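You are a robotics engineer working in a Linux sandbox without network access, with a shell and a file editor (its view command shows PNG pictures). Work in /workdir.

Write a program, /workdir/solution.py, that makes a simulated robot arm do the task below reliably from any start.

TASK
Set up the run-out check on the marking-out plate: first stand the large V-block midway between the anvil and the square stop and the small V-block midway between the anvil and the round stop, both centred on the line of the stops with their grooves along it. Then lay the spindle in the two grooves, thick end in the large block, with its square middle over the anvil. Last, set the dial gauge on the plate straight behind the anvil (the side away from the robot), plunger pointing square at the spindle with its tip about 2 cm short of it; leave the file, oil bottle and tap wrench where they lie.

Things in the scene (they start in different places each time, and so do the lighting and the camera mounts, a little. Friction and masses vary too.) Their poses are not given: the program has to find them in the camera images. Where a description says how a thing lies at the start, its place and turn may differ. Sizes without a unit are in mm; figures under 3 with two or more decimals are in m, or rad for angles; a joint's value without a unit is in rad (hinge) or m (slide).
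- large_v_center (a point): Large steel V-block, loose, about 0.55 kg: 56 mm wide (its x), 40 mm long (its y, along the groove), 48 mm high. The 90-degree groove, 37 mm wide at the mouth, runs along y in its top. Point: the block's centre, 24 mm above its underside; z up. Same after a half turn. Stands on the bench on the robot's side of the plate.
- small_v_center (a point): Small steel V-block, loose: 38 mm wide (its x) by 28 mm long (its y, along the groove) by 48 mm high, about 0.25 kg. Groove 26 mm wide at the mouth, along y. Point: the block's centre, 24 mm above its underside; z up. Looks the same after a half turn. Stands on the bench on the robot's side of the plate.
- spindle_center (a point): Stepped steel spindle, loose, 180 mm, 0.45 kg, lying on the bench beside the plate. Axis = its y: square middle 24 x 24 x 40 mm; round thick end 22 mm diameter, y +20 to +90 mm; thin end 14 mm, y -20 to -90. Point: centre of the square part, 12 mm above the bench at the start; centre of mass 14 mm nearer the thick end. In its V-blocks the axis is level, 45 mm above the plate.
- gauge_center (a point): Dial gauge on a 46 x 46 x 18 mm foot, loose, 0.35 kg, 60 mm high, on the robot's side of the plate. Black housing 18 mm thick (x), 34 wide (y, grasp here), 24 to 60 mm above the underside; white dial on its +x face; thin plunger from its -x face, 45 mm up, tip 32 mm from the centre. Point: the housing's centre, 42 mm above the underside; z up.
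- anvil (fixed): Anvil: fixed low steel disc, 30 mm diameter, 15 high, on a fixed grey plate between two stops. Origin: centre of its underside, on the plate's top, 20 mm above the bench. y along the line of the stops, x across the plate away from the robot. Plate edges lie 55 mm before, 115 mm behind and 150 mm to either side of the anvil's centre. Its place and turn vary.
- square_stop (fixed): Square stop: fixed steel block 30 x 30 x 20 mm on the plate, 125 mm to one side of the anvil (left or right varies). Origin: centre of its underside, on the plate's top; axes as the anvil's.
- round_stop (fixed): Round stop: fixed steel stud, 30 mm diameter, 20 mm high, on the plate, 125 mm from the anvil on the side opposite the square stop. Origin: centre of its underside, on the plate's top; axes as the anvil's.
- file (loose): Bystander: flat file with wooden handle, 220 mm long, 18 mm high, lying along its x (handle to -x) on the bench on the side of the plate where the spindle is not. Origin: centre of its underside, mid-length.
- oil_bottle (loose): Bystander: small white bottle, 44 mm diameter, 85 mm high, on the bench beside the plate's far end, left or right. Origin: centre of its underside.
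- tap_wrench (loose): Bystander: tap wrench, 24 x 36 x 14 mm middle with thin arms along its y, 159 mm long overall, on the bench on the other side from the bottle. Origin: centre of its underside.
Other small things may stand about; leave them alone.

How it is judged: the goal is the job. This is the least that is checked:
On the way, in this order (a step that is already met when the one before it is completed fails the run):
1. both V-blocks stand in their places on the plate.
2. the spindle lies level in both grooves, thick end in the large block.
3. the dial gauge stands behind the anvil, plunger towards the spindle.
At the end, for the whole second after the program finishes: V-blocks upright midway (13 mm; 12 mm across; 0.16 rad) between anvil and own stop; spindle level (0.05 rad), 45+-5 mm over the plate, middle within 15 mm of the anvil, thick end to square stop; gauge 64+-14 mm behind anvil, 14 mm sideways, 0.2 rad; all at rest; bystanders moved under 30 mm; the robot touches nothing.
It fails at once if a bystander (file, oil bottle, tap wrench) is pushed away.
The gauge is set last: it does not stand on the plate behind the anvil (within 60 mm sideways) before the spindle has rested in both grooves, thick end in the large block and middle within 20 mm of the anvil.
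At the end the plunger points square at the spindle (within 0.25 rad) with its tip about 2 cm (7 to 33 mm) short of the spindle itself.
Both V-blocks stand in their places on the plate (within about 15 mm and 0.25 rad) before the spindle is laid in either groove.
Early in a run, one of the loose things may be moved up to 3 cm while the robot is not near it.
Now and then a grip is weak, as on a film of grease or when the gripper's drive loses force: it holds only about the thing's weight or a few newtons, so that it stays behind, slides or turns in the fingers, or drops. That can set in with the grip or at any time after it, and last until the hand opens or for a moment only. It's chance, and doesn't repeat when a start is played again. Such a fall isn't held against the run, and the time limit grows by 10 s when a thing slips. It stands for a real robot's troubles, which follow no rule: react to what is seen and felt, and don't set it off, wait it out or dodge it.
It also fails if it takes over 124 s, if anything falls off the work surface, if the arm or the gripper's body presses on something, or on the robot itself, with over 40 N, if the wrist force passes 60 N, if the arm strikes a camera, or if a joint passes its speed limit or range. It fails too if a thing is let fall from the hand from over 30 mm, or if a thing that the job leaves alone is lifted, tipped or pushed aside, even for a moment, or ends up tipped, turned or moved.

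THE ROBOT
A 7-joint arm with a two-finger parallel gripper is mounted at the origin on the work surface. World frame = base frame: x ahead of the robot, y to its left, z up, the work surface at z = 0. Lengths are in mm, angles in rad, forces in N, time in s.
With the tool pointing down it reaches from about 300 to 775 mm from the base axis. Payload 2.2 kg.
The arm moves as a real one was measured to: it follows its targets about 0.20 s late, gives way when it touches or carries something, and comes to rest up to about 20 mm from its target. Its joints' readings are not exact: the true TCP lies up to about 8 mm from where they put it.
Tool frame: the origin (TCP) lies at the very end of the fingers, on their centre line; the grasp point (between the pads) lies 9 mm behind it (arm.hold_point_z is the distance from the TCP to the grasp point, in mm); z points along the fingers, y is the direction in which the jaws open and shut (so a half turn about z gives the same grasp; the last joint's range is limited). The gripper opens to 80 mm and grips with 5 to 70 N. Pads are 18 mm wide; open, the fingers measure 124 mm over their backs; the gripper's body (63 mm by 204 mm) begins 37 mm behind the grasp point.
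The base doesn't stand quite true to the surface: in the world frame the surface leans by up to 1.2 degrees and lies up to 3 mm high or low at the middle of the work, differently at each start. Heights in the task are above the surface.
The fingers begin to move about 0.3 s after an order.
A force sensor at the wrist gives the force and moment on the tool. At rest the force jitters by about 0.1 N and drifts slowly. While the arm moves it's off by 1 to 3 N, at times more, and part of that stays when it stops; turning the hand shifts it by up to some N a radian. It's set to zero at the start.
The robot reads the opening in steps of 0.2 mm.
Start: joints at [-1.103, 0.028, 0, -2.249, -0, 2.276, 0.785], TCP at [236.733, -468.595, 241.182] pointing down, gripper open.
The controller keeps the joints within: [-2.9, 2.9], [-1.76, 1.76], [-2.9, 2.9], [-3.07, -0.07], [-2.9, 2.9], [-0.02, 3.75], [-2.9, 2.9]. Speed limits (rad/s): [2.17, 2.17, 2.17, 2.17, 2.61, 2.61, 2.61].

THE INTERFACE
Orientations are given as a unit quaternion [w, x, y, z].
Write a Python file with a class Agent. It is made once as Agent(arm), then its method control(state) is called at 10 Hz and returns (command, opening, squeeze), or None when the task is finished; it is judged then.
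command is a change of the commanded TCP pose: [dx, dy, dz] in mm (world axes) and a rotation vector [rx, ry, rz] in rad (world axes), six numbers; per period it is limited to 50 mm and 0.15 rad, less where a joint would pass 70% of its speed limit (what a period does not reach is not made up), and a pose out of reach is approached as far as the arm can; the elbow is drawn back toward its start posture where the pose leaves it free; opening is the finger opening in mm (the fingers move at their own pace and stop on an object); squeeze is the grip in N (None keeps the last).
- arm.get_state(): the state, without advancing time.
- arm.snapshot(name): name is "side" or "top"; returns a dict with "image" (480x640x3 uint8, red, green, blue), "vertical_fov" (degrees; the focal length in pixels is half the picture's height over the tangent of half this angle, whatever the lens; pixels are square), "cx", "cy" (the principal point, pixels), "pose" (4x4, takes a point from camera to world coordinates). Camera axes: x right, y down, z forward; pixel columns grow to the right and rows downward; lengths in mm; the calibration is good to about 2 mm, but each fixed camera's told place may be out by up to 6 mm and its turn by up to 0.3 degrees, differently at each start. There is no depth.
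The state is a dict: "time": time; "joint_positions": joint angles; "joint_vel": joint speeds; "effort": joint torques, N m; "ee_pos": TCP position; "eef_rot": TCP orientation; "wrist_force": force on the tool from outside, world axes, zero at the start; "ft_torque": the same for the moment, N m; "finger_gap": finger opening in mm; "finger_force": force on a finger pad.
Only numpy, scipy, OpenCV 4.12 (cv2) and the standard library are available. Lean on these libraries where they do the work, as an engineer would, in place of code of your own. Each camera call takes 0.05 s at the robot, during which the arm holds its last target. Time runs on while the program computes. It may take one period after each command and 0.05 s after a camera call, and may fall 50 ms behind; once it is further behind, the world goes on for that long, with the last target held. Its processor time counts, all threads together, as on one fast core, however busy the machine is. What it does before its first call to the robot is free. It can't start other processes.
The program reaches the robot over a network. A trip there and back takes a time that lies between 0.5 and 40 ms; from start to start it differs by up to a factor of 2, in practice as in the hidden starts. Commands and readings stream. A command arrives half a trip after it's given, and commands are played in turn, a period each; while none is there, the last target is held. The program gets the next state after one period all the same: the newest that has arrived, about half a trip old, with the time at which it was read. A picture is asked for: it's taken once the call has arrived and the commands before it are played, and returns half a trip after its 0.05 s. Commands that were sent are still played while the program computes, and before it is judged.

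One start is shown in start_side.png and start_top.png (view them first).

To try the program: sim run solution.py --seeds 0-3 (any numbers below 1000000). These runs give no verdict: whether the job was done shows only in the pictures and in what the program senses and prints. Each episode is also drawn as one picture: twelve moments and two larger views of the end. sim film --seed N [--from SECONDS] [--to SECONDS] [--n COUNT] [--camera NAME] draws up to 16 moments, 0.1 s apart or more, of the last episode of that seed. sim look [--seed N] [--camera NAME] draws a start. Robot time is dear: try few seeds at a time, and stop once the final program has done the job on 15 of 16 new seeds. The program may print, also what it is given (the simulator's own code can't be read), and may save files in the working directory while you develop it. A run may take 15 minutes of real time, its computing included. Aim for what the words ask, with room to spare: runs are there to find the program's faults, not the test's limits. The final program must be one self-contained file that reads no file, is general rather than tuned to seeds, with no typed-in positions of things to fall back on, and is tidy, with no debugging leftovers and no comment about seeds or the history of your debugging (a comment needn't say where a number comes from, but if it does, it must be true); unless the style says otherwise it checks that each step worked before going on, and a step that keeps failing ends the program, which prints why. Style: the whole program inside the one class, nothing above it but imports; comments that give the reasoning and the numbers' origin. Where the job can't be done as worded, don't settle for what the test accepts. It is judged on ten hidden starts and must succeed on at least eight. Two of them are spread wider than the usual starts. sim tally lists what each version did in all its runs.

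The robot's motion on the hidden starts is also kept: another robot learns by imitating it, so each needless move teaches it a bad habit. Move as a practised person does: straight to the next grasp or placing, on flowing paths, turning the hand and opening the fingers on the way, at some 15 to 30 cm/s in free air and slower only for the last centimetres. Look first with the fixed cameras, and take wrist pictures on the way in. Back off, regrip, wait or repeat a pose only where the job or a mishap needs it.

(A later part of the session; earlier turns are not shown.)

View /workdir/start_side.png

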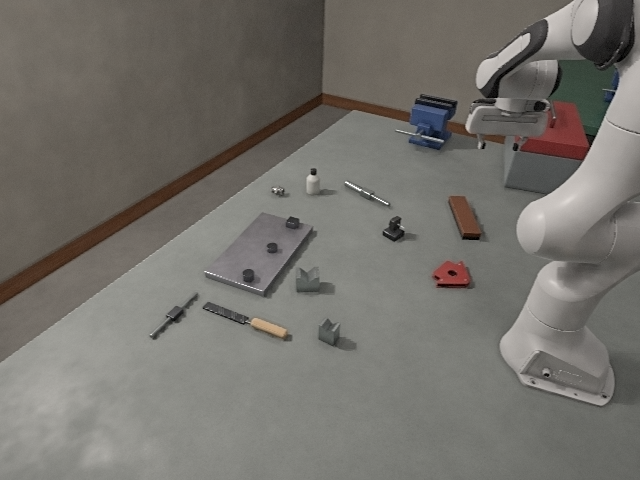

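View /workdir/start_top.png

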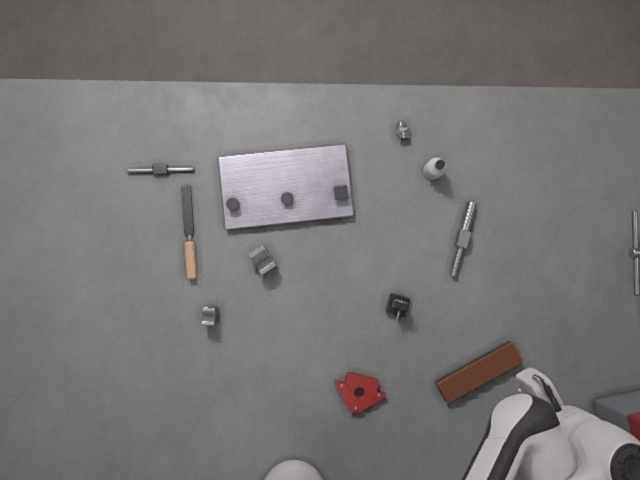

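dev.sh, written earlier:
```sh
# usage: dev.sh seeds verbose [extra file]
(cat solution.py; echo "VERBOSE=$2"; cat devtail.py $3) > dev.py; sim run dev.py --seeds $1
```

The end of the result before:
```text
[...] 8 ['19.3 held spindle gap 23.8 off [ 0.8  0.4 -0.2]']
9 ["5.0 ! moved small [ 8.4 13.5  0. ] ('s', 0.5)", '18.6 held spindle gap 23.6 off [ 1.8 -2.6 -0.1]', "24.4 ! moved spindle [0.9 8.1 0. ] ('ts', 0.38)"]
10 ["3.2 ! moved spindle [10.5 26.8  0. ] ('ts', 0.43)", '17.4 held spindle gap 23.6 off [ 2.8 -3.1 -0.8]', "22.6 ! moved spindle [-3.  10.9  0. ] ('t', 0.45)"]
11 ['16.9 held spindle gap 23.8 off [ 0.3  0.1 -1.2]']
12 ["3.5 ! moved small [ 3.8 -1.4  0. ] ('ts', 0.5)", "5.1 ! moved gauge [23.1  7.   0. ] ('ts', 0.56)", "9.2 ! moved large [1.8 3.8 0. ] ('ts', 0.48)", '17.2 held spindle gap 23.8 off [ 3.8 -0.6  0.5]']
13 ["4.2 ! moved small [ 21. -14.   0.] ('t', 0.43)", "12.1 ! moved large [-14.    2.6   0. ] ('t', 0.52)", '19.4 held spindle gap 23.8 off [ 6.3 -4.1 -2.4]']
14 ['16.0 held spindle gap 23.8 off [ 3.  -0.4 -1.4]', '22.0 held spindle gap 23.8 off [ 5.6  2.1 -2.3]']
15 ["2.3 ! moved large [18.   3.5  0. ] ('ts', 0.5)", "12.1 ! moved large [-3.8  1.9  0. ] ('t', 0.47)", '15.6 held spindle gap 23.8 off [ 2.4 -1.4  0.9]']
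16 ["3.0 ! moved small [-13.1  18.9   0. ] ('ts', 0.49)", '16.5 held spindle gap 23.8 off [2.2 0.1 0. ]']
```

```bash
cd /workdir && python3 - <<'E'
import pickle,numpy as np
np.set_printoptions(suppress=True,precision=1,linewidth=200,floatmode='fixed')
log,shots,ev,X=pickle.load(open('log/r013.pkl','rb'))
for st,p,r,tr,op,t in log:
    if 17.4<st['time']<19: print('%.1f'%st['time'],(p-r)[:3],(p-r)[3:]*1000,tr[3:]*1000,st['joint_positions']*1000)
for k in range(11,17):
    log,shots,ev,X=pickle.load(open('log/r%03d.pkl'%k,'rb'))
    T=np.array([l[3] for l in log]); print(k,T[:,3:].std(0)*1000,abs(T[:,3:]).max(0)*1000,[e.split('off')[1] for e in ev if 'held' in e])
E
```

```text
17.5 [ 4.8 12.0 39.5] [-115.7   18.1   14.1] [-18.0 -18.1 -15.6] [ -725.8   607.9    86.7 -1760.8   -60.4  2343.9   443.2]
17.6 [ 4.0  8.5 39.3] [-81.1  19.7  14.9] [-19.0 -17.4 -15.0] [ -736.1   660.6    87.0 -1738.7   -70.0  2371.9   377.7]
17.7 [ 3.4  5.7 33.5] [-50.6  20.4  17.1] [-20.0 -16.4 -14.2] [ -743.0   715.9    87.0 -1717.6   -77.5  2404.0   330.9]
17.8 [ 3.0  4.0 23.5] [-26.0  19.8  20.2] [-21.0 -15.2 -13.0] [ -747.0   767.3    87.0 -1698.3   -82.3  2434.5   300.1]
17.9 [ 3.0  3.5 11.9] [-9.5 18.0 23.3] [-21.8 -13.6 -10.7] [ -748.7   808.5    87.0 -1682.4   -84.1  2459.6   281.8]
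18.0 [3.5 3.6 1.7] [-0.8 15.4 25.1] [-22.3 -11.3  -6.9] [ -748.7   835.4    86.9 -1671.8   -84.1  2476.9   272.1]
18.1 [ 3.9  3.1 -3.4] [ 3.7 12.5 24.5] [-21.8  -8.9  -1.8] [ -748.7   847.0    86.5 -1666.8   -84.1  2486.2   266.8]
18.2 [ 4.4  1.7 -3.2] [ 6.1  8.8 21.5] [-20.3  -7.5   2.2] [ -748.7   848.0    85.3 -1665.3   -84.1  2490.5   263.5]
18.3 [ 5.1 -0.4 -2.1] [ 6.8  4.3 17.3] [-19.0  -7.2   4.9] [ -748.7   848.0    83.6 -1663.3   -84.1  2494.5   261.4]
18.4 [ 5.0 -2.2 -1.7] [ 6.3  1.3 13.6] [-17.9  -7.3   6.9] [ -748.7   848.0    81.3 -1663.1   -84.1  2499.1   260.4]
18.5 [ 4.6 -3.8 -1.6] [ 5.5 -0.2 10.0] [-17.0  -7.4   8.6] [ -747.6   848.0    78.1 -1663.1   -84.1  2502.5   260.2]
18.6 [ 4.5 -4.7 -1.5] [ 5.7 -0.6  6.5] [-15.9  -7.5   9.6] [ -744.8   848.0    74.3 -1663.1   -84.1  2504.9   260.2]
18.7 [ 4.7 -5.0 -1.5] [ 6.9 -0.4  3.2] [-15.9  -7.5   9.6] [ -741.0   848.0    70.3 -1663.1   -84.1  2506.8   260.2]
18.8 [ 5.0 -4.7 -1.8] [ 9.5  0.1 -0.9] [-15.9  -7.5   9.6] [ -736.9   848.0    66.7 -1663.8   -84.1  2509.0   260.2]
18.9 [ 6.5 -3.9 -2.3] [11.1  1.3 -3.2] [-15.9  -7.5   9.6] [ -732.2   848.0    62.6 -1665.3   -84.1  2511.3   260.2]
11 [11.6  5.7  3.6] [26.8 18.7 10.0] [' [ 0.7 -0.3  0.1]', ' [ 2.7 -0.8 -0.7]', ' [ 0.3  0.1 -1.2]', ' [ 0.8  0.2 -0.6]']
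12 [20.5  5.2  4.9] [47.3 16.5 18.8] [' [ 1.   1.  -1.9]', ' [ 3.9 -0.1 -0.3]', ' [ 3.8 -0.6  0.5]', ' [ 0.2 -1.9 -0.5]']
13 [10.7  5.3  7.0] [22.3 20.9 18.3] [' [ 0.3 -1.1 -0.3]', ' [1.  0.2 0.1]', ' [ 6.3 -4.1 -2.4]', ' [ 0.8 -0.6 -1.1]']
14 [13.7  4.5  3.6] [35.4 12.2 10.0] [' [ 1.  -2.2 -1.1]', ' [ 1.5  1.2 -0.1]', ' [ 3.  -0.4 -1.4]', ' [ 5.6  2.1 -2.3]', ' [ 1.2  0.9 -0.2]']
15 [22.7  4.8  4.8] [61.2 15.2 13.5] [' [ 5.1  3.4 -0.9]', ' [ 4.6 -0.5 -0.6]', ' [ 2.4 -1.4  0.9]', ' [-0.3 -0.4 -0.8]']
16 [17.6  5.4  3.2] [50.3 18.5  6.8] [' [ 2.2  0.2 -0.9]', ' [-0.4 -1.2  0.6]', ' [2.2 0.1 0. ]', ' [ 2.4 -0.2 -1.6]']
```

```bash
cd /workdir && cat > t1.py <<'E'
from rp import *
for k in range(11,17):
  H=load(k); placed={}
  down=[float(e.split()[0]) for e in ev if ' down [' in e]
  for h in H:
    V=views(h)
    for name in ('large','small','spindle','gauge'):
        th=A.things[name]
        if V[0].t>4+5*A.ORDER.index(name)-(1 if name=='large' else 0): continue
        pts=th.pos+A.body_points(name)@th.rot.T
        vs=[v for v in V if A.hidden(v,pts,v.hand).mean()<.15]
        out=[]
        for sub in [[v] for v in vs]+([vs] if len(vs)==2 else []):
            f=A.refine(name,sub,th); w=A.refine(name,sub,A.best(name,sub,th.pos,A.yawed(np.arange(-4,5)*.08)@th.rot,A.grid(3.5,10),True))
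            d=np.linalg.norm(w.pos-th.pos)
            if d>6 and w.score>f.score+.03: out.append('%s %.2f>%.2f d%.0f'%(''.join(v.name[0] for v in sub),f.score,w.score,d))
        if out: print(k,'%.1f'%V[0].t,name,len(vs),out)
H=load(13)
for h in H:
    V=views(h)
    if 11.9<V[0].t<12.5: print(A.refine('large',V[:1],A.goal('large')).score)
E
python3 t1.py
```

```text
Traceback (most recent call last):
  File "/workdir/t1.py", line 4, in <module>
    down=[float(e.split()[0]) for e in ev if ' down [' in e]
                                       ^^
NameError: name 'ev' is not defined
```

```bash
cd /workdir && sed -i '/down=\[/d' t1.py && python3 t1.py
```

```text
11 6.5 small 2 ['t 0.14>0.21 d34']
12 5.0 gauge 2 ['t 0.21>0.60 d24', 's 0.13>0.54 d24', 'ts 0.16>0.56 d24']
12 7.5 gauge 1 ['s 0.11>0.51 d25']
12 9.1 gauge 2 ['t 0.19>0.60 d24', 's 0.13>0.53 d25', 'ts 0.15>0.55 d24']
12 10.5 gauge 2 ['t 0.10>0.60 d24', 's 0.13>0.52 d24', 'ts 0.15>0.56 d24']
12 13.4 gauge 2 ['t 0.21>0.60 d24', 's 0.14>0.51 d24', 'ts 0.16>0.55 d24']
12 15.0 gauge 2 ['t 0.19>0.61 d25', 's 0.14>0.53 d24', 'ts 0.14>0.56 d24']
12 16.6 gauge 2 ['t 0.19>0.60 d24', 's 0.14>0.52 d24', 'ts 0.16>0.55 d24']
13 4.0 small 1 ['t 0.17>0.43 d26']
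13 6.8 small 2 ['t 0.10>0.47 d22', 's 0.07>0.49 d24', 'ts 0.06>0.45 d24']
13 7.1 small 2 ['t 0.08>0.49 d23', 's 0.07>0.49 d25', 'ts 0.06>0.46 d24']
13 9.0 small 1 ['s 0.10>0.42 d25']
15 2.2 large 2 ['t 0.30>0.52 d16', 's 0.03>0.60 d18', 'ts 0.17>0.50 d18']
15 6.4 spindle 2 ['s 0.27>0.35 d12']
15 7.4 spindle 2 ['s 0.31>0.37 d11']
15 13.7 spindle 2 ['s 0.31>0.36 d11']
16 2.8 small 2 ['t 0.27>0.54 d22', 's 0.18>0.47 d24', 'ts 0.17>0.49 d23']
16 4.3 small 2 ['t 0.25>0.56 d23', 's 0.19>0.48 d24', 'ts 0.17>0.50 d23']
16 6.7 small 2 ['t 0.27>0.54 d23', 's 0.17>0.49 d24', 'ts 0.19>0.49 d23']
16 6.7 gauge 2 ['t 0.14>0.19 d8']
16 8.1 small 1 ['s 0.16>0.43 d24']
16 12.3 spindle 2 ['s 0.32>0.37 d6']
0.4403322236195652
0.4584217480674409
```

```bash
cd /workdir && python3 - <<'E'
s=open('solution.py').read()
def rep(a,b):
    global s
    assert s.count(a)==1,a
    s=s.replace(a,b)
rep("""                if wide.score > max(self.MATCH, fit.score + 0.07):
""","""                # In one view alone, a block's parallel ridges also fit one ridge further on.
                if wide.score > max(self.MATCH, fit.score + 0.16 / len(views)):
""")
rep("""        looked = False
        self.trim_gain""","""        looked = np.hypot(*(self.reference() - grip.pick)[:2]) < 150    # then the last look will do
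        self.trim_gain""")
rep("""    def carry(self, name, grip, target, held):
""","""    def carry(self, name, grip, target, held, bumps=0):
""")
rep("""                if np.linalg.norm(self.push()) > 25:
                    self.halt(self.pose)
                    return "it met something on the way"
                continue
""","""                if np.linalg.norm(self.push()) > 20 and self.clock > over.start + 0.2:
                    # It hangs lower than thought. Letting go here would drop it, so go on higher up.
                    if bumps == 2:
                        raise RuntimeError(f"{name} keeps meeting something on its way")
                    self.halt(self.pose)
                    return (yield from self.carry(name, grip, target, np.vstack([held, held + (0, 0, 25)]), bumps + 1))
                continue
""")
open('solution.py','w').write(s)
t=open('devtail.py').read()
t=t.replace("def carry(s,name,grip,target,held):","def carry(s,name,grip,target,held,bumps=0):").replace("super().carry(name,grip,target,held)","super().carry(name,grip,target,held,bumps)").replace("s.say('held',name,","s.say('! bump' if bumps else '','held',name,")
open('devtail.py','w').write(t)
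open('drop.py','w').write('''
Logged=Agent
class Agent(Logged):
    def __init__(s,arm):
        super().__init__(arm); s.dropped=set(); s.drop=None; s.rng=None
    def travel(s,target,points,skip=None):
        o,d=super().travel(target,points,skip)
        if s.rng is None: s.rng=np.random.default_rng(int(abs(s.things['plate'].pos[:2]).sum()))
        if skip in WHICH and skip not in s.dropped:
            s.dropped.add(skip); u=s.rng.uniform(0.15,0.95); s.drop=(s.clock+u*(d.end-s.clock)-0.3,s.state['finger_gap']+4); s.say('! DROP planned',skip,'%.2f'%u)
        return o,d
    def control(s,st):
        r=super().control(st)
        if r is not None and s.drop and s.drop[0]<s.clock<s.drop[0]+0.35: return r[0],s.drop[1],r[2]
        return r
WHICH=('large','small','spindle','gauge')
''')
E
bash dev.sh 40-42 0 drop.py 2>&1 | cut -c1-220
```

```text
seed 40: ran (35.58 s, 2.74 s of it while the program computed)
  peaks (forces smoothed over 0.04 s; joint_speed as a share of its limit): {'wrist_N': 17.85, 'joint_speed': 0.76}
  printed:
    large: it touched down 31 mm too high; looking again.
    small: it slipped out of the fingers; looking again.
    small: the hand met something on the way in; looking again.
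    small: the hand met something on the way in; looking again.
    small: the hand met something on the way in; looking again.
    Stopped: small is not in place after 4 attempts.
    LOG 17 slow steps [(0.0, 1.41), (7.0, 0.15), (8.4, 0.5), (21.8, 1.67), (26.6, 0.38), (30.4, 0.33), (33.9, 0.35)]
    3.2 ! moved gauge [-22.  11.   0.] ('ts', 0.45)
    5.2 ! DROP planned large 0.75
    6.6 ! it touched down 31 mm too high [-7.3  3.8 31.5] gap 59.6
    6.6 ! letgo large it touched down 31 mm too high
    8.5 ! found large 2 1 0.48 [634.  -72.5  45. ] up [0.0, 0.0, 1.0]
    13.1 down [-0.8  1.2  0.2] gap 55.9
    16.7 ! DROP planned small 0.73
    19.2 ! it slipped out of the fingers [-3.5  1.7 28.7] gap 25.9
    19.2 ! letgo small it slipped out of the fingers
    21.9 ! found small 2 1 0.33 [678.5 112.5  42.2] up [-0.98, 0.05, -0.19]
    21.9 ! found small 2 3 0.51 [562.4 136.   19.6] up [-1.0, 0.0, 0.0]
    22.8 ! tight grip small (1, 1, 1) 52 room -6 [0.69, -0.79, -0.0] [-0.17, 0.79, 0.0]
    24.6 ! letgo small the hand met something on the way in
    25.0 ! found small 1 1 0.29 [568.4 137.5  24.5] up [0.0, 0.0, 1.0]
    26.6 ! found small 2 1 0.4 [563.4 136.7  19.7] up [-1.0, 0.0, 0.0]
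    26.9 ! tight grip small (1, 1, 1) 52 room -3 [0.62, -0.79, -0.0] [-0.17, 0.79, 0.0]
    28.4 ! letgo small the hand met something on the way in
    28.8 ! found small 1 1 0.29 [540.1  79.8  25.4] up [0.0, 0.0, 1.0]
    30.4 ! found small 2 1 0.45 [563.4 136.7  19.6] up [-1.0, 0.0, 0.0]
    30.7 ! tight grip small (1, 1, 1) 52 room -7 [0.79, -0.79, -0.0] [-0.17, 0.79, 0.0]
    32.1 ! letgo small the hand met something on the way in
    32.5 ! found small 1 1 0.24 [586.7  83.2  24.7] up [0.0, 0.0, 1.0]
    34.0 ! moved gauge [ 4.4 16.1  0. ] ('ts', 0.44)
    34.0 ! found small 2 1 0.48 [563.4 136.7  19.6] up [-1.0, 0.0, 0.0]
    END large [-2.5  0.6] 0.05 | small [-121.2   57.9] 0.93 | spindle [-119.2  336. ] -1.50 | gauge [-243.1  142.8] 0.29
seed 41: ran (60.63 s, 9.05 s of it while the program computed)
  peaks (forces smoothed over 0.04 s; joint_speed as a share of its limit): {'wrist_N': 12.51, 'joint_speed': 0.71}
  printed:
    large: it slipped out of the fingers; looking again.
    small: it slipped out of the fingers; looking again.
    spindle: it slipped out of the fingers; looking again.
    gauge: it touched down 75 mm too high; looking again.
    gauge: the fingers closed to 0 mm; looking again.
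    Stopped: gauge lies so that the hand cannot set it right.
    LOG 18 slow steps [(0.0, 1.38), (7.1, 0.19), (8.4, 2.44), (22.8, 1.74), (40.5, 1.28), (48.0, 4.39), (56.6, 4.48)]
    4.8 ! DROP planned large 0.22
    5.9 ! it slipped out of the fingers [-136.7 -181.1   49.9] gap 44.1
    5.9 ! letgo large it slipped out of the fingers
    7.1 ! moved small [26.6  0.5  0. ] ('ts', 0.48)
    7.1 ! found large 1 1 0.21 [595.2 -84.3  25.8] up [0.0, 0.0, 1.0]
    8.4 ! found large 2 1 0.14 [512.4 -66.1  25.2] up [0.0, 0.0, -1.0]
    8.4 ! found large 2 3 0.58 [ 462.5 -104.5   25.5] up [0.0, 0.0, 1.0]
    15.6 down [ 0.8  0.7 -2.1] gap 55.7
    18.5 ! DROP planned small 0.62
    20.0 ! it slipped out of the fingers [ 0.4 -3.8 10.9] gap 25.9
    20.0 ! letgo small it slipped out of the fingers
    22.8 ! found small 2 1 0.32 [685.7 -28.9  45.5] up [0.0, 0.0, -1.0]
    22.8 ! found small 2 3 0.35 [577.9  34.5  14.2] up [0.0, 1.0, 0.0]
    30.8 down [  5.5   1.  -11.2] gap 37.2
    33.0 ! moved small [-3.8  3.8  0. ] ('t', 0.45)
    35.5 ! DROP planned spindle 0.87
    38.0 ! it slipped out of the fingers [ 0.8 -0.1 15.1] gap 15.7
    38.0 ! letgo spindle it slipped out of the fingers
    40.5 ! found spindle 2 1 0.28 [680.1  97.6  65. ] up [0.0, 0.0, 1.0]
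    40.5 ! found spindle 2 3 0.28 [680.1  97.6  65. ] up [0.0, 0.0, 1.0]
    44.7 ! DROP planned gauge 0.62
    46.2 ! it touched down 75 mm too high [-27.1  -4.9  74.7] gap 37.7
    46.2 ! letgo gauge it touched down 75 mm too high
    48.1 ! found gauge 2 1 0.24 [670.6 103.8  40.1] up [-0.38, 0.9, -0.22]
    48.1 ! found gauge 2 3 0.29 [620.3 149.7  49.2] up [0.96, 0.0, 0.27]
    50.7 ! tight grip gauge (0, -1, 0) 58 room -9 [3.23, -0.65, 0.0] [0.14, 0.65, -0.0]
    53.8 ! letgo gauge the fingers closed to 0 mm
    56.7 ! found gauge 2 1 0.26 [613.1 207.9  28.4] up [0.96, 0.0, 0.27]
    56.7 ! found gauge 2 3 0.35 [553.   75.6  20.9] up [0.0, -0.99, -0.13]
    END large [-1.8  1.9] 0.03 | small [2.7 4.9] 0.01 | spindle [-1.6  3.4] 0.04 | gauge [-194.5   -1.3] -0.79
seed 42: stopped at 71.11 s: the program stopped with an error, or used up its computing time (71.11 s, 3.99 s of it while the program computed)
  peaks (forces smoothed over 0.04 s; joint_speed as a share of its limit): {'wrist_N': 47.91, 'joint_speed': 0.65}
  printed:
    Traceback (most recent call last):
      File "/workdir/dev.py", line 1065, in control
        r=super().control(st)
      File "/workdir/dev.py", line 1014, in control
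        pickle.dump((s.log,s.shots,s.ev,dict(track=s.track,hands=s.hands)),open('/workdir/log/r%03d.pkl'%k,'wb'))
        ~~~~~~~~~~~^^^^^^^^^^^^^^^^^^^^^^^^^^^^^^^^^^^^^^^^^^^^^^^^^^^^^^^^^^^^^^^^^^^^^^^^^^^^^^^^^^^^^^^^^^^^^^
    OSError: [Errno 27] File too large
    large: it slipped out of the fingers; looking again.
    small: it slipped out of the fingers; looking again.
    small: the hand met something on the way in; looking again.
    spindle: it slipped out of the fingers; looking again.
    spindle: the hand met something on the way in; looking again.
    gauge: it touched down 67 mm too high; looking again.
    Done: blocks, spindle and gauge were each seen in place.
seed 40 drawn, picture: /workdir/pics/film_61_40.png
seed 41 drawn, picture: /workdir/pics/film_61_41.png
seed 42 drawn, picture: /workdir/pics/film_61_42.png
3 run
```

View /workdir/pics/film_61_40.png

View /workdir/pics/film_61_41.png

View /workdir/pics/film_61_42.png

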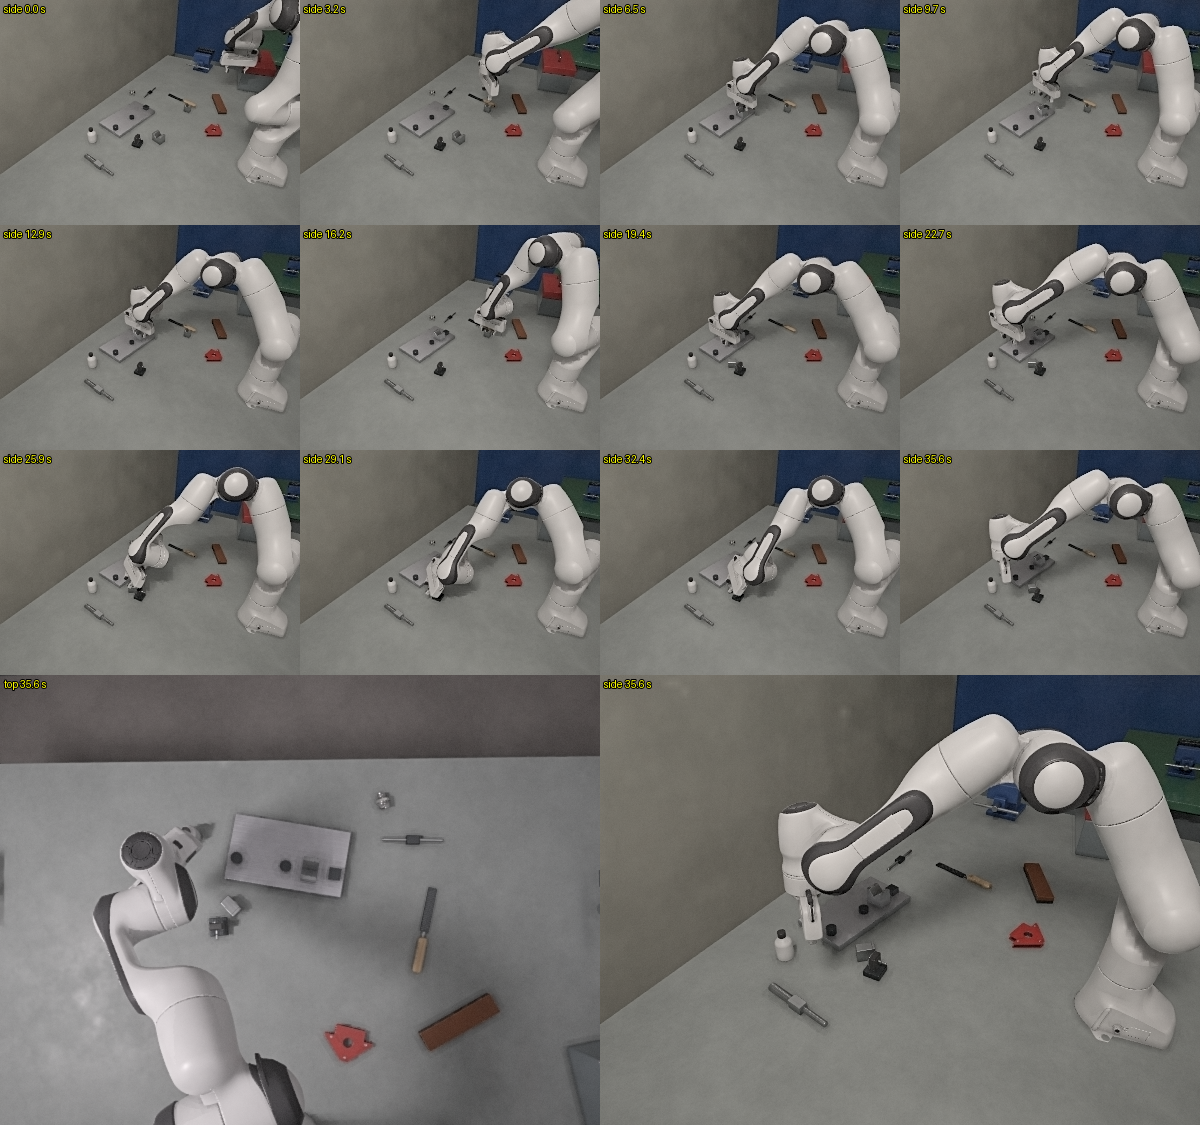

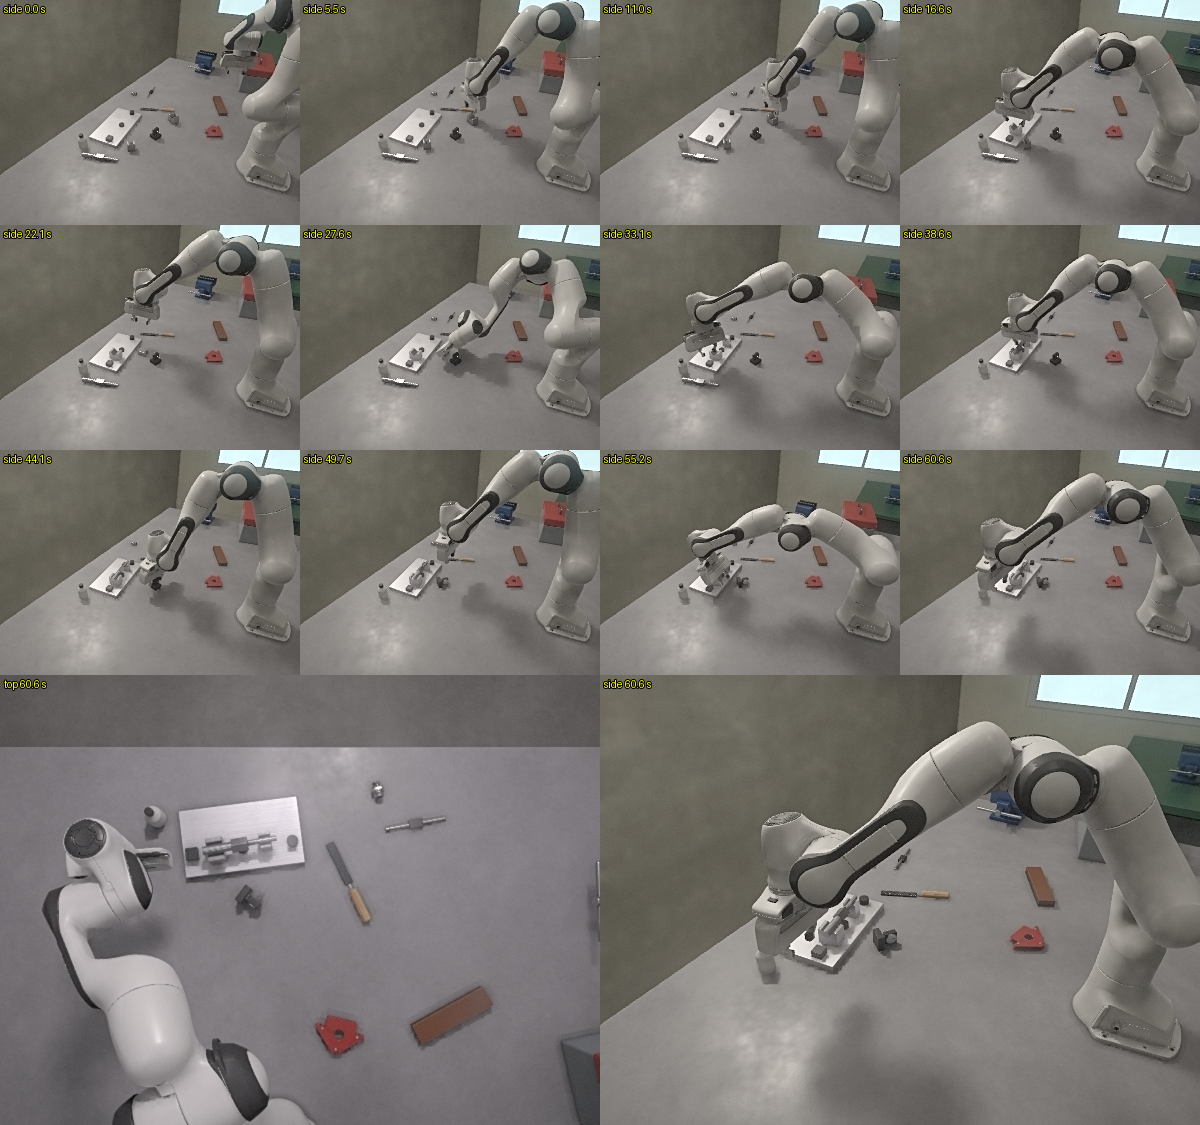

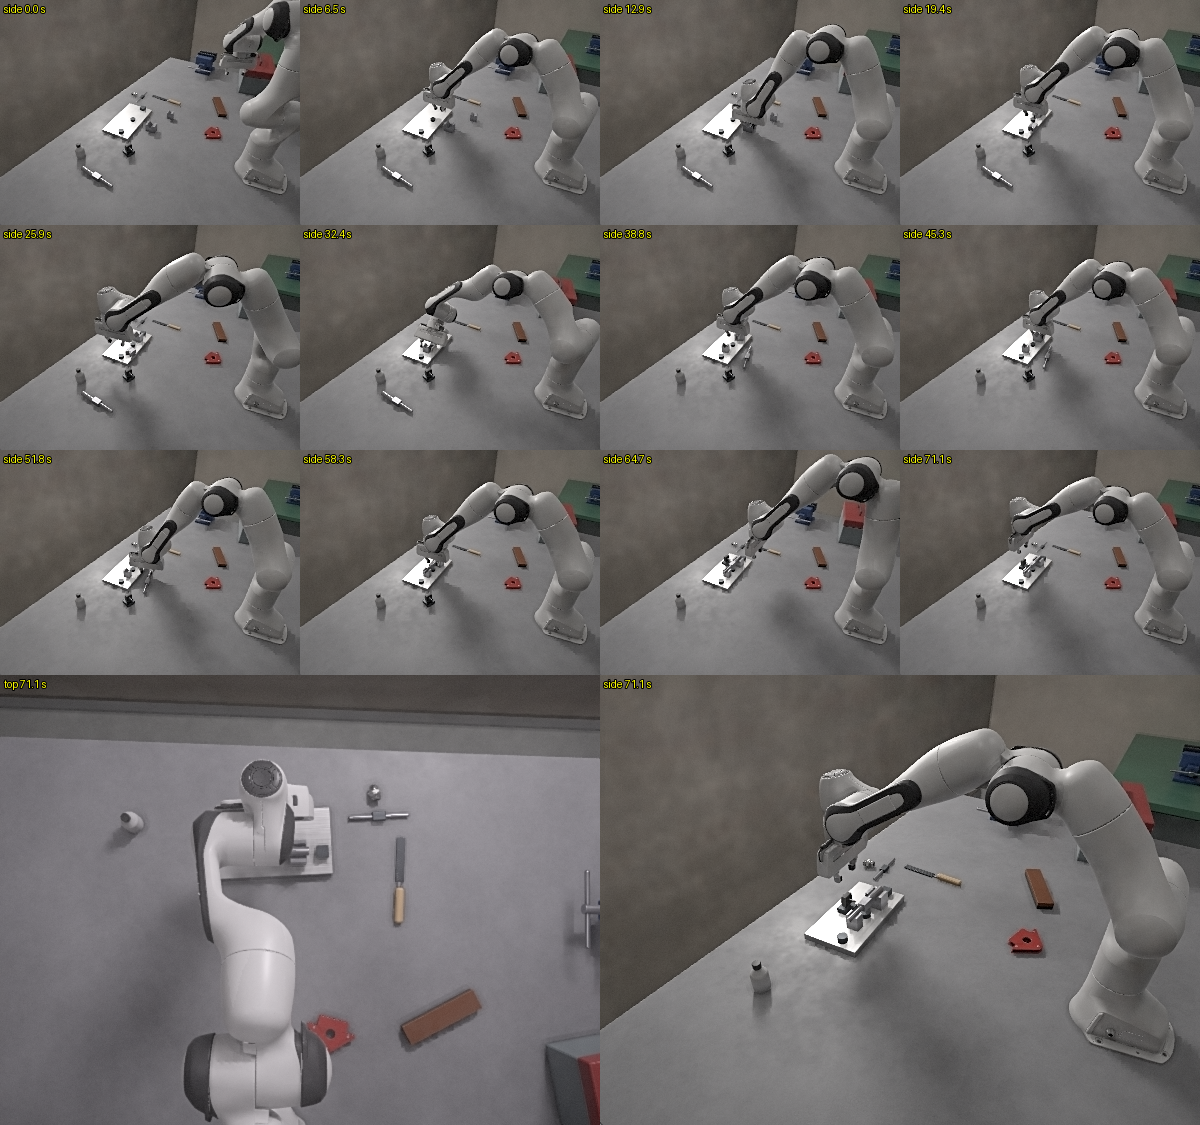

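```bash
cd /workdir && ls -la log | tail -5; python3 - <<'E'
import pickle,numpy as np
np.set_printoptions(suppress=True,precision=1,linewidth=200,floatmode='fixed')
for k in range(0,17):
    try: L=pickle.load(open('log/r%03d.pkl'%k,'rb'))
    except Exception as e: print(k,e); continue
    log,ev=L[0],L[2]
    for e in ev:
        if 'slipped' in e and 'letgo' not in e:
            t=float(e.split()[0]); print(k,e)
            for l in log:
                st=l[0]
                if t-.9<st['time']<t+.3: print('   %.2f'%st['time'],l[1][:3],st['wrist_force'],'gap %.1f ff %.1f'%(st['finger_gap'],st['finger_force']))
            print([x for x in ev if 'found' in x and float(x.split()[0])>t][:2])
E
```

```text
-rw-r--r-- 1 agent agent 26115907 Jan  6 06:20 r015.pkl
-rw-r--r-- 1 agent agent 26136312 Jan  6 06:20 r016.pkl
-rw-r--r-- 1 agent agent 33559651 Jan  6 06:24 r017.pkl
-rw-r--r-- 1 agent agent 44839192 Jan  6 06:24 r018.pkl
-rw-r--r-- 1 agent agent 67108864 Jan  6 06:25 r019.pkl
0 [Errno 2] No such file or directory: 'log/r000.pkl'
1 [Errno 2] No such file or directory: 'log/r001.pkl'
6 5.2 ! it slipped out of the fingers [-248.2 -368.9   34.5] gap 40.7
   4.34 [ 368.1 -239.1   31.7] [-1.8  1.0  4.5] gap 55.7 ff 50.0
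   4.44 [ 368.1 -239.1   31.7] [ 0.2 -0.3 -0.7] gap 55.7 ff 50.0
   4.54 [ 367.6 -239.1   32.3] [-0.2  0.0 -5.6] gap 55.7 ff 50.0
   4.64 [ 366.9 -238.3   37.6] [-0.3 -0.3 -6.2] gap 55.7 ff 50.0
   4.74 [ 369.3 -237.4   50.9] [ 0.3 -0.3 -5.2] gap 55.7 ff 50.0
   4.84 [ 373.2 -235.5   67.0] [ 0.3 -0.4 -3.7] gap 55.7 ff 50.0
   4.94 [ 376.6 -230.8   78.3] [-0.0 -0.7 -3.1] gap 55.7 ff 50.0
   5.04 [ 380.3 -222.4   82.4] [-1.2 -0.4 -3.5] gap 55.7 ff 50.0
   5.14 [ 386.5 -211.2   82.6] [-0.1 -1.2 -2.5] gap 55.7 ff 29.2
   5.24 [ 395.4 -196.9   83.3] [-0.6  0.2 -0.9] gap 40.7 ff 0.0
   5.34 [ 407.6 -180.7   85.9] [0.6 1.1 0.2] gap 20.6 ff 0.0
   5.44 [ 412.2 -174.7   87.0] [ 1.5  2.6 -0.1] gap 3.7 ff 0.0
['7.7 ! found large 0.54 [ 378.4 -169.5   27.4] up [0.0, 0.0, 1.0]', '19.9 ! found gauge 0.41 [518.6  98.8  32.2] up [0.0, 0.0, 1.0]']
6 17.6 ! it slipped out of the fingers [-286.4  159.2    9.8] gap 27.5
   16.85 [374.0 212.0  32.9] [-0.2  0.0  0.1] gap 47.8 ff 0.0
   16.95 [374.5 212.0  33.0] [-0.1 -0.1  0.1] gap 38.1 ff 0.8
   17.05 [374.5 212.0  33.0] [-0.6 -0.3  1.8] gap 37.7 ff 50.0
   17.15 [374.5 212.0  33.0] [-0.2 -0.2  2.0] gap 37.9 ff 28.1
   17.25 [374.5 212.0  33.0] [-0.2 -0.1  0.3] gap 37.9 ff 10.4
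   17.35 [374.5 211.6  34.4] [-0.0  0.2 -2.7] gap 37.9 ff 10.3
   17.45 [375.2 210.3  42.1] [-0.7  0.1 -1.7] gap 37.9 ff 10.3
   17.55 [378.8 209.4  57.4] [-0.2  0.7 -1.1] gap 27.5 ff 0.0
   17.65 [386.3 208.2  74.5] [ 0.4 -0.4  1.6] gap 7.6 ff 0.0
   17.75 [388.6 207.3  80.1] [1.3 0.2 1.8] gap 0.9 ff 0.0
   17.85 [381.8 206.3  73.8] [0.2 0.0 0.0] gap 0.5 ff 0.0
['19.9 ! found gauge 0.41 [518.6  98.8  32.2] up [0.0, 0.0, 1.0]', '19.9 ! found small 0.53 [370.6 209.6  29.1] up [0.0, 0.0, 1.0]']
8 10.9 ! it slipped out of the fingers [-112.6 -246.5   15.4] gap 22.4
   10.08 [501.6 -93.8  29.5] [-0.3 -0.3 -0.4] gap 49.7 ff 0.0
   10.18 [501.6 -94.0  29.5] [-1.3 -0.2 -0.0] gap 39.7 ff 0.1
   10.28 [501.7 -94.1  29.5] [-0.9 -0.3  1.0] gap 37.9 ff 49.2
   10.38 [501.9 -94.1  29.5] [-0.2 -1.2  3.0] gap 37.7 ff 50.4
   10.48 [502.0 -94.2  29.6] [-0.7 -0.4  0.4] gap 37.9 ff 8.4
   10.58 [502.1 -94.2  29.7] [-0.7 -0.2 -1.5] gap 37.9 ff 8.1
   10.68 [503.2 -94.7  32.8] [-0.6 -0.6 -2.6] gap 37.9 ff 8.1
   10.78 [503.7 -95.1  43.4] [-1.5 -0.6 -2.9] gap 37.9 ff 8.1
   10.88 [506.5 -92.7  63.8] [-0.4 -0.9 -1.8] gap 22.4 ff 0.0
   10.98 [510.5 -84.7  89.3] [ 0.2 -1.3  0.3] gap 4.6 ff 0.0
   11.08 [514.1 -74.7 108.7] [0.4 0.8 1.3] gap 0.5 ff 0.0
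   11.18 [514.4 -68.4 114.5] [0.2 0.9 0.8] gap 0.5 ff 0.0
['12.1 ! found small 1 1 0.59 [501.6 -93.2  24.6] up [0.0, 0.0, 1.0]']
14 16.5 ! it slipped out of the fingers [-71.6 256.4  -9.4] gap 5.3
   15.73 [592.6 229.1   5.9] [ 0.3 -0.2 -0.0] gap 41.1 ff 0.0
   15.83 [592.7 229.1   5.7] [ 0.1 -0.1  0.2] gap 31.4 ff 0.0
   15.93 [592.8 229.7   5.7] [-0.4 -0.7  2.2] gap 23.8 ff 49.8
   16.03 [593.1 229.8   5.7] [-0.9 -0.6  2.5] gap 23.8 ff 49.8
   16.13 [593.4 229.9   5.7] [ 0.5 -0.5 -0.1] gap 23.8 ff 36.4
   16.23 [593.7 230.0   6.3] [-0.8 -0.8 -3.5] gap 23.8 ff 30.9
   16.33 [594.9 230.6  11.2] [ 0.6 -0.5 -4.4] gap 23.8 ff 30.9
   16.43 [595.8 230.5  24.6] [ 0.0  0.9 -4.0] gap 23.1 ff 30.8
   16.53 [597.5 229.5  48.2] [ 0.4 -0.6 -1.0] gap 5.3 ff 0.0
   16.63 [599.5 226.4  76.8] [ 2.0 -0.8  1.6] gap 0.7 ff 0.0
   16.73 [599.6 221.5  95.7] [ 0.7 -0.2  2.6] gap 0.5 ff 0.0
['17.6 ! found spindle 1 1 0.32 [580.7 228.1  13. ] up [0.0, 0.0, 1.0]', '19.0 ! found spindle 2 1 0.45 [579.3 228.7  13. ] up [0.0, 0.0, 1.0]']
```

```bash
cd /workdir && rm log/r019.pkl && cp solution.py prev1.py && python3 - <<'E'
s=open('solution.py').read()
def rep(a,b):
    global s
    assert s.count(a)==1,a
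    s=s.replace(a,b)
rep("from types import","from itertools import product\nfrom types import")
a=s.index("    # Ways to hold a thing"); b=s.index("    SQUEEZE = ")
s=s[:a]+'''    # Ways to hold a thing: (its axis along the jaws, width, a point in its frame, how far the TCP
    # goes past that point, cost in s).
    # Blocks: high, so that they hang from the pads and the fingertips pass over the plate, the
    # stops and the file; along the groove only if crowded, as the groove takes part of that face.
    # Spindle: on the square, 10 mm toward the centre of mass; other places only if crowded.
    GRIPS = {
        "large": [(0, 56, (0, 0, 2), 0, 0), (1, 40, (0, 0, -2), 0, 0.8)],
        "small": [(0, 38, (0, 0, 2), 0, 0), (1, 28, (0, 0, 0), 0, 0.8)],
        "spindle": [(0, 24, (0, y, 0), depth, 0.05 * (10 - y) + 0.1 * (6 - depth))
                    for y in (10, 0, -8) for depth in (6, 2, -2)],
        "gauge": [(1, 34, (0, 0, 2), 0, 0)],
    }
    # For a toppled thing: as deep as keeps its corners off the gripper's body, 46 mm behind the TCP.
    TOPPLED_GRIPS = {
        "large": [(0, 56, (0, 0, 0), 5, 0), (1, 40, (0, 0, 0), 5, 0)],
        "small": [(0, 38, (0, 0, 0), 4, 0), (1, 28, (0, 0, 0), 4, 0)],
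        "gauge": [(1, 34, (0, 0, 8), 7, 0), (0, 46, (0, 0, -21), -4, 0)],
    }
'''+s[b:]
rep("ATTEMPTS = 4        # per thing, before the program gives up","ATTEMPTS = 6        # grasps per thing before the program gives up; righting one can take three")
a=s.index("    def choose_grip"); b=s.index("    def travel")
s=s[:a]+'''    def options(self, name, goal):
        """The grips for a thing, and the places it may go next, each with a cost in s."""
        thing = self.things[name]
        if name == "spindle" or thing.rot[2, 2] > 0.7:
            turns = self.yawed([0, np.pi] if name in ("large", "small") else [0])
            return self.GRIPS[name], [(Record(pos=goal.pos, rot=goal.rot @ turn), 0) for turn in turns]
        # It has toppled. It is given a quarter turn toward upright on a spot where one of the things
        # has stood, which is free of bystanders, or just moved there if the hand has no room to tilt.
        quarter = [(0, 0)] if thing.rot[2, 2] > -0.7 else [(np.pi / 2, 0), (0, np.pi / 2)]
        lies = [(rot, 0) for rot in Rotation.from_euler("xy", quarter).as_matrix()] + [(thing.rot, 4)]
        spots = [self.things[n].home.pos for n in self.TOPPLED_GRIPS]
        return self.TOPPLED_GRIPS[name], [
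            (self.resting(name, spot, turn @ rot), cost + np.linalg.norm(spot - thing.pos) / self.SPEED
             + max(0, 45 - self.clearance(spot[None, None], name)[0]))
            for spot, (rot, cost), turn in product(spots, lies, self.yawed(np.arange(8) * np.pi / 4))]

    def choose_grip(self, name, goal, keep=None):
        """The quickest grip that clears the neighbours and is within the arm's range."""
        thing, here = self.things[name], self.reference()
        holds, goals = self.options(name, goal)
        grips = []
        for way in [keep.way] if keep else product(range(len(holds)), (1, -1), range(len(goals))):
            (axis, width, point, depth, cost), sign, (aim, detour) = holds[way[0]], way[1], goals[way[2]]
            # The fingers come from between "up" as it lies and "up" as it will lie: straight down
            # for a plain move, and at 45 degrees at both ends for a quarter turn.
            jaws, inward = sign * np.eye(3)[axis], -(thing.rot[2] + aim.rot[2])
            inward[axis] = 0
            if not keep and (max(abs(thing.rot[2, axis]), abs(aim.rot[2, axis])) > 0.5 or np.linalg.norm(inward) < 1.1):
                continue
            inward /= np.linalg.norm(inward)
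            hand, point = np.c_[np.cross(jaws, inward), jaws, inward], point + depth * inward
            (pick, strain), (place, end_strain) = (
                self.within_range(self.hand_pose(at.pos + at.rot @ point, at.rot @ hand)) for at in (thing, aim))
            turning = abs(pick - here)[3:].max() + abs(place - pick)[3:].max()
            # A hand turned a little short at the pick does no harm: the jaws square the thing up.
            cost += detour + turning / self.TURN_SPEED + 20 * strain + 100 * end_strain
            for play in (24, 12):
                opening = min(80.0, width + play)
                room = self.clearance(self.placed(self.hand_points(opening), np.array([pick, place])), name).min()
                grips.append(Record(way=way, pick=pick, place=place, goal=aim, width=width, opening=opening, room=room,
                                    in_hand=hand.T, cost=cost + (24 - play) / 12 + 0.6 * max(0, 7 - room)))
        if not grips:
            raise RuntimeError(f"{name} lies so that the hand cannot grasp it")
        return min(grips, key=lambda grip: grip.cost)

    def within_range(self, pose):
        """The pose with the last joint kept off its stop, and how far out of range it was.
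        Tilting the hand turns that joint too, and takes the wrist nearer or further."""
        tilt, joint = np.hypot(*pose[4:]), self.last_joint(pose)
        excess = np.sign(joint) * max(0, abs(joint) - 2.75 + 0.7 * tilt)
        wrist = np.hypot(*(pose[:3] - 219 * self.hand_rot(pose)[:, 2])[:2])
        return pose + (0, 0, 0, excess, 0, 0), abs(excess) + tilt * max(0, 380 - wrist, wrist - 680) / 500

'''+s[b:]
rep("""        target = np.r_[goal.pos - self.hand_rot""","""        target = np.r_[grip.goal.pos - self.hand_rot""")
rep("""        thing.pos[2], thing.rot, thing.unseen = goal.pos[2], goal.rot, True
""","""        thing.lost = self.toppled(name)     # after righting, see how it stands before going on
        thing.pos[2], thing.rot, thing.unseen = grip.goal.pos[2], grip.goal.rot, True
""")
rep("""        if name == "spindle" or thing.rot[2, 2] > 0.7:
            turns""","""        if not self.toppled(name):
            turns""")
rep("""    def transfer(self""","""    def toppled(self, name):
        return name != "spindle" and self.things[name].rot[2, 2] < 0.7

    def transfer(self""")
rep("""        over, down = self.travel(grip.pick, self.hand_points(grip.opening))
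""","""        # What has been in the hand before may lie askew, so the hand comes down on it more gently.
        over, down = self.travel(grip.pick, self.hand_points(grip.opening), ease=2.5 if thing.handled else 1.25)
        thing.handled = True
""")
rep("def travel(self, target, points, skip=None):","def travel(self, target, points, skip=None, ease=1.25):")
rep("1.25 * self.duration(down)","ease * self.duration(down)")
s=s.replace("ease=2.5","slowness=2.5").replace("ease=1.25","slowness=1.25").replace("ease * self.duration","slowness * self.duration")
rep("""            self.things[name] = Record(pos=fit.pos, rot=rot, home=Record(pos=fit.pos, rot=rot), lost=False, unseen=False)""",
"""            self.things[name] = Record(pos=fit.pos, rot=rot, home=Record(pos=fit.pos, rot=rot),
                                       lost=False, unseen=False, handled=False)""")
rep("target[2] - 18:","target[2] - 24:")
rep("""            if np.hypot""" if False else """        self.measure_hand(*self.views)
""","""        if np.hypot(*self.pose[4:]) < 0.2:      # tilted, it turns its disc away from the camera
            self.measure_hand(*self.views)
""")
open('solution.py','w').write(s)
t=open('devtail.py').read()
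t=t.replace("s.shots.append((n,r,s.arm.get_state()))","s.shots.append((n,dict(r),s.arm.get_state()))")
t=t.replace("            pickle.dump(","            for x in s.shots: x[1]['image']=cv2.imencode('.jpg',x[1]['image'],[1,97])[1]\n            pickle.dump(")
t=t.replace("    def measure_hand(s,top,side):\n        super().measure_hand(top,side); s.hands","    def note(s,top,side):\n        s.hands").replace("yield from super().look(skip)\n","yield from super().look(skip)\n        s.note(*s.views)\n")
t=t.replace("'! tight' if g.room<5 else ''","'! tight' if g.room<5 else '! top' if s.toppled(name) else ''")
open('devtail.py','w').write(t)
t=open('rp.py').read()
t=t.replace("hands=X['hands']\n","hands=X['hands']\n    for x in shots:\n        if x[1]['image'].ndim<3: x[1]['image']=cv2.imdecode(x[1]['image'],1)\n")
open('rp.py','w').write(t)
open('drop.py','w').write('''
Logged=Agent
class Agent(Logged):
    def __init__(s,arm):
        super().__init__(arm); s.dropped=set(); s.drop=None; s.rng=None
    def travel(s,target,points,skip=None,**k):
        o,d=super().travel(target,points,skip,**k)
        if s.rng is None: s.rng=np.random.default_rng(int(abs(s.things['plate'].pos[:2]).sum()))
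        if skip in WHICH and skip not in s.dropped:
            s.dropped.add(skip); u=s.rng.uniform(0.15,0.95); s.drop=(s.clock+u*(d.end-s.clock)-0.3,s.state['finger_gap']+6); s.say('! DROP planned',skip,'%.2f'%u)
        return o,d
    def control(s,st):
        if s.drop and s.opening>0: s.drop=None
        if s.drop and st['finger_gap']>s.drop[1]-3: st=dict(st,finger_gap=1.0)
        r=super().control(st)
        if r is not None and s.drop and s.drop[0]<s.clock and s.opening==0: return r[0],s.drop[1],r[2]
        return r
WHICH=('large','small','spindle','gauge')
''')
E
cat > t1.py <<'E'
from rp import *
import time
H=load(18); V=views(H[-1])
for n in ('large','small','spindle'):
    g=A.goal(n); A.things[n].pos,A.things[n].rot=g.pos,g.rot
g=A.things['gauge']; g.lost=True; g.pos=np.array([570,80,30.])
t=time.time(); f=A.find('gauge',V,1); print(time.time()-t,f)
save([tile(v,f.pos,(45,45),8,d) for d in ([],[('gauge',f)]) for v in V],2)
g.pos,g.rot=f.pos,f.rot; A.halt(np.array([600,200,150,0,0,0.]))
t=time.time(); print(A.choose_grip('gauge',A.goal('gauge')),time.time()-t)
E
python3 t1.py
```

View /workdir/pics/t0.png

```text
0.7183401584625244 namespace(pos=array([552.8 ,  75.7 ,  20.83]), rot=array([[-0.79,  0.08, -0.6 ],
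       [ 0.61,  0.1 , -0.79],
       [ 0.  , -0.99, -0.13]]), score=0.3444887374183851)
namespace(way=(1, -1, 34), pick=array([563.65,  89.84,  26.17,   0.92,  -0.85,   0.  ]), place=array([487.29,  54.43,  11.23,   0.  ,   0.85,   0.  ]), goal=namespace(pos=array([484.29,  54.43,  29.59]), rot=array([[ 0., -1.,  0.],
       [ 1.,  0.,  0.],
       [ 0.,  0.,  1.]])), width=46, opening=70, room=np.float64(26.847486752805946), in_hand=array([[ 0.  , -0.66, -0.75],
       [-1.  , -0.  , -0.  ],
       [ 0.  ,  0.75, -0.66]]), cost=np.float64(2.2384040426466245)) 0.16254568099975586
```

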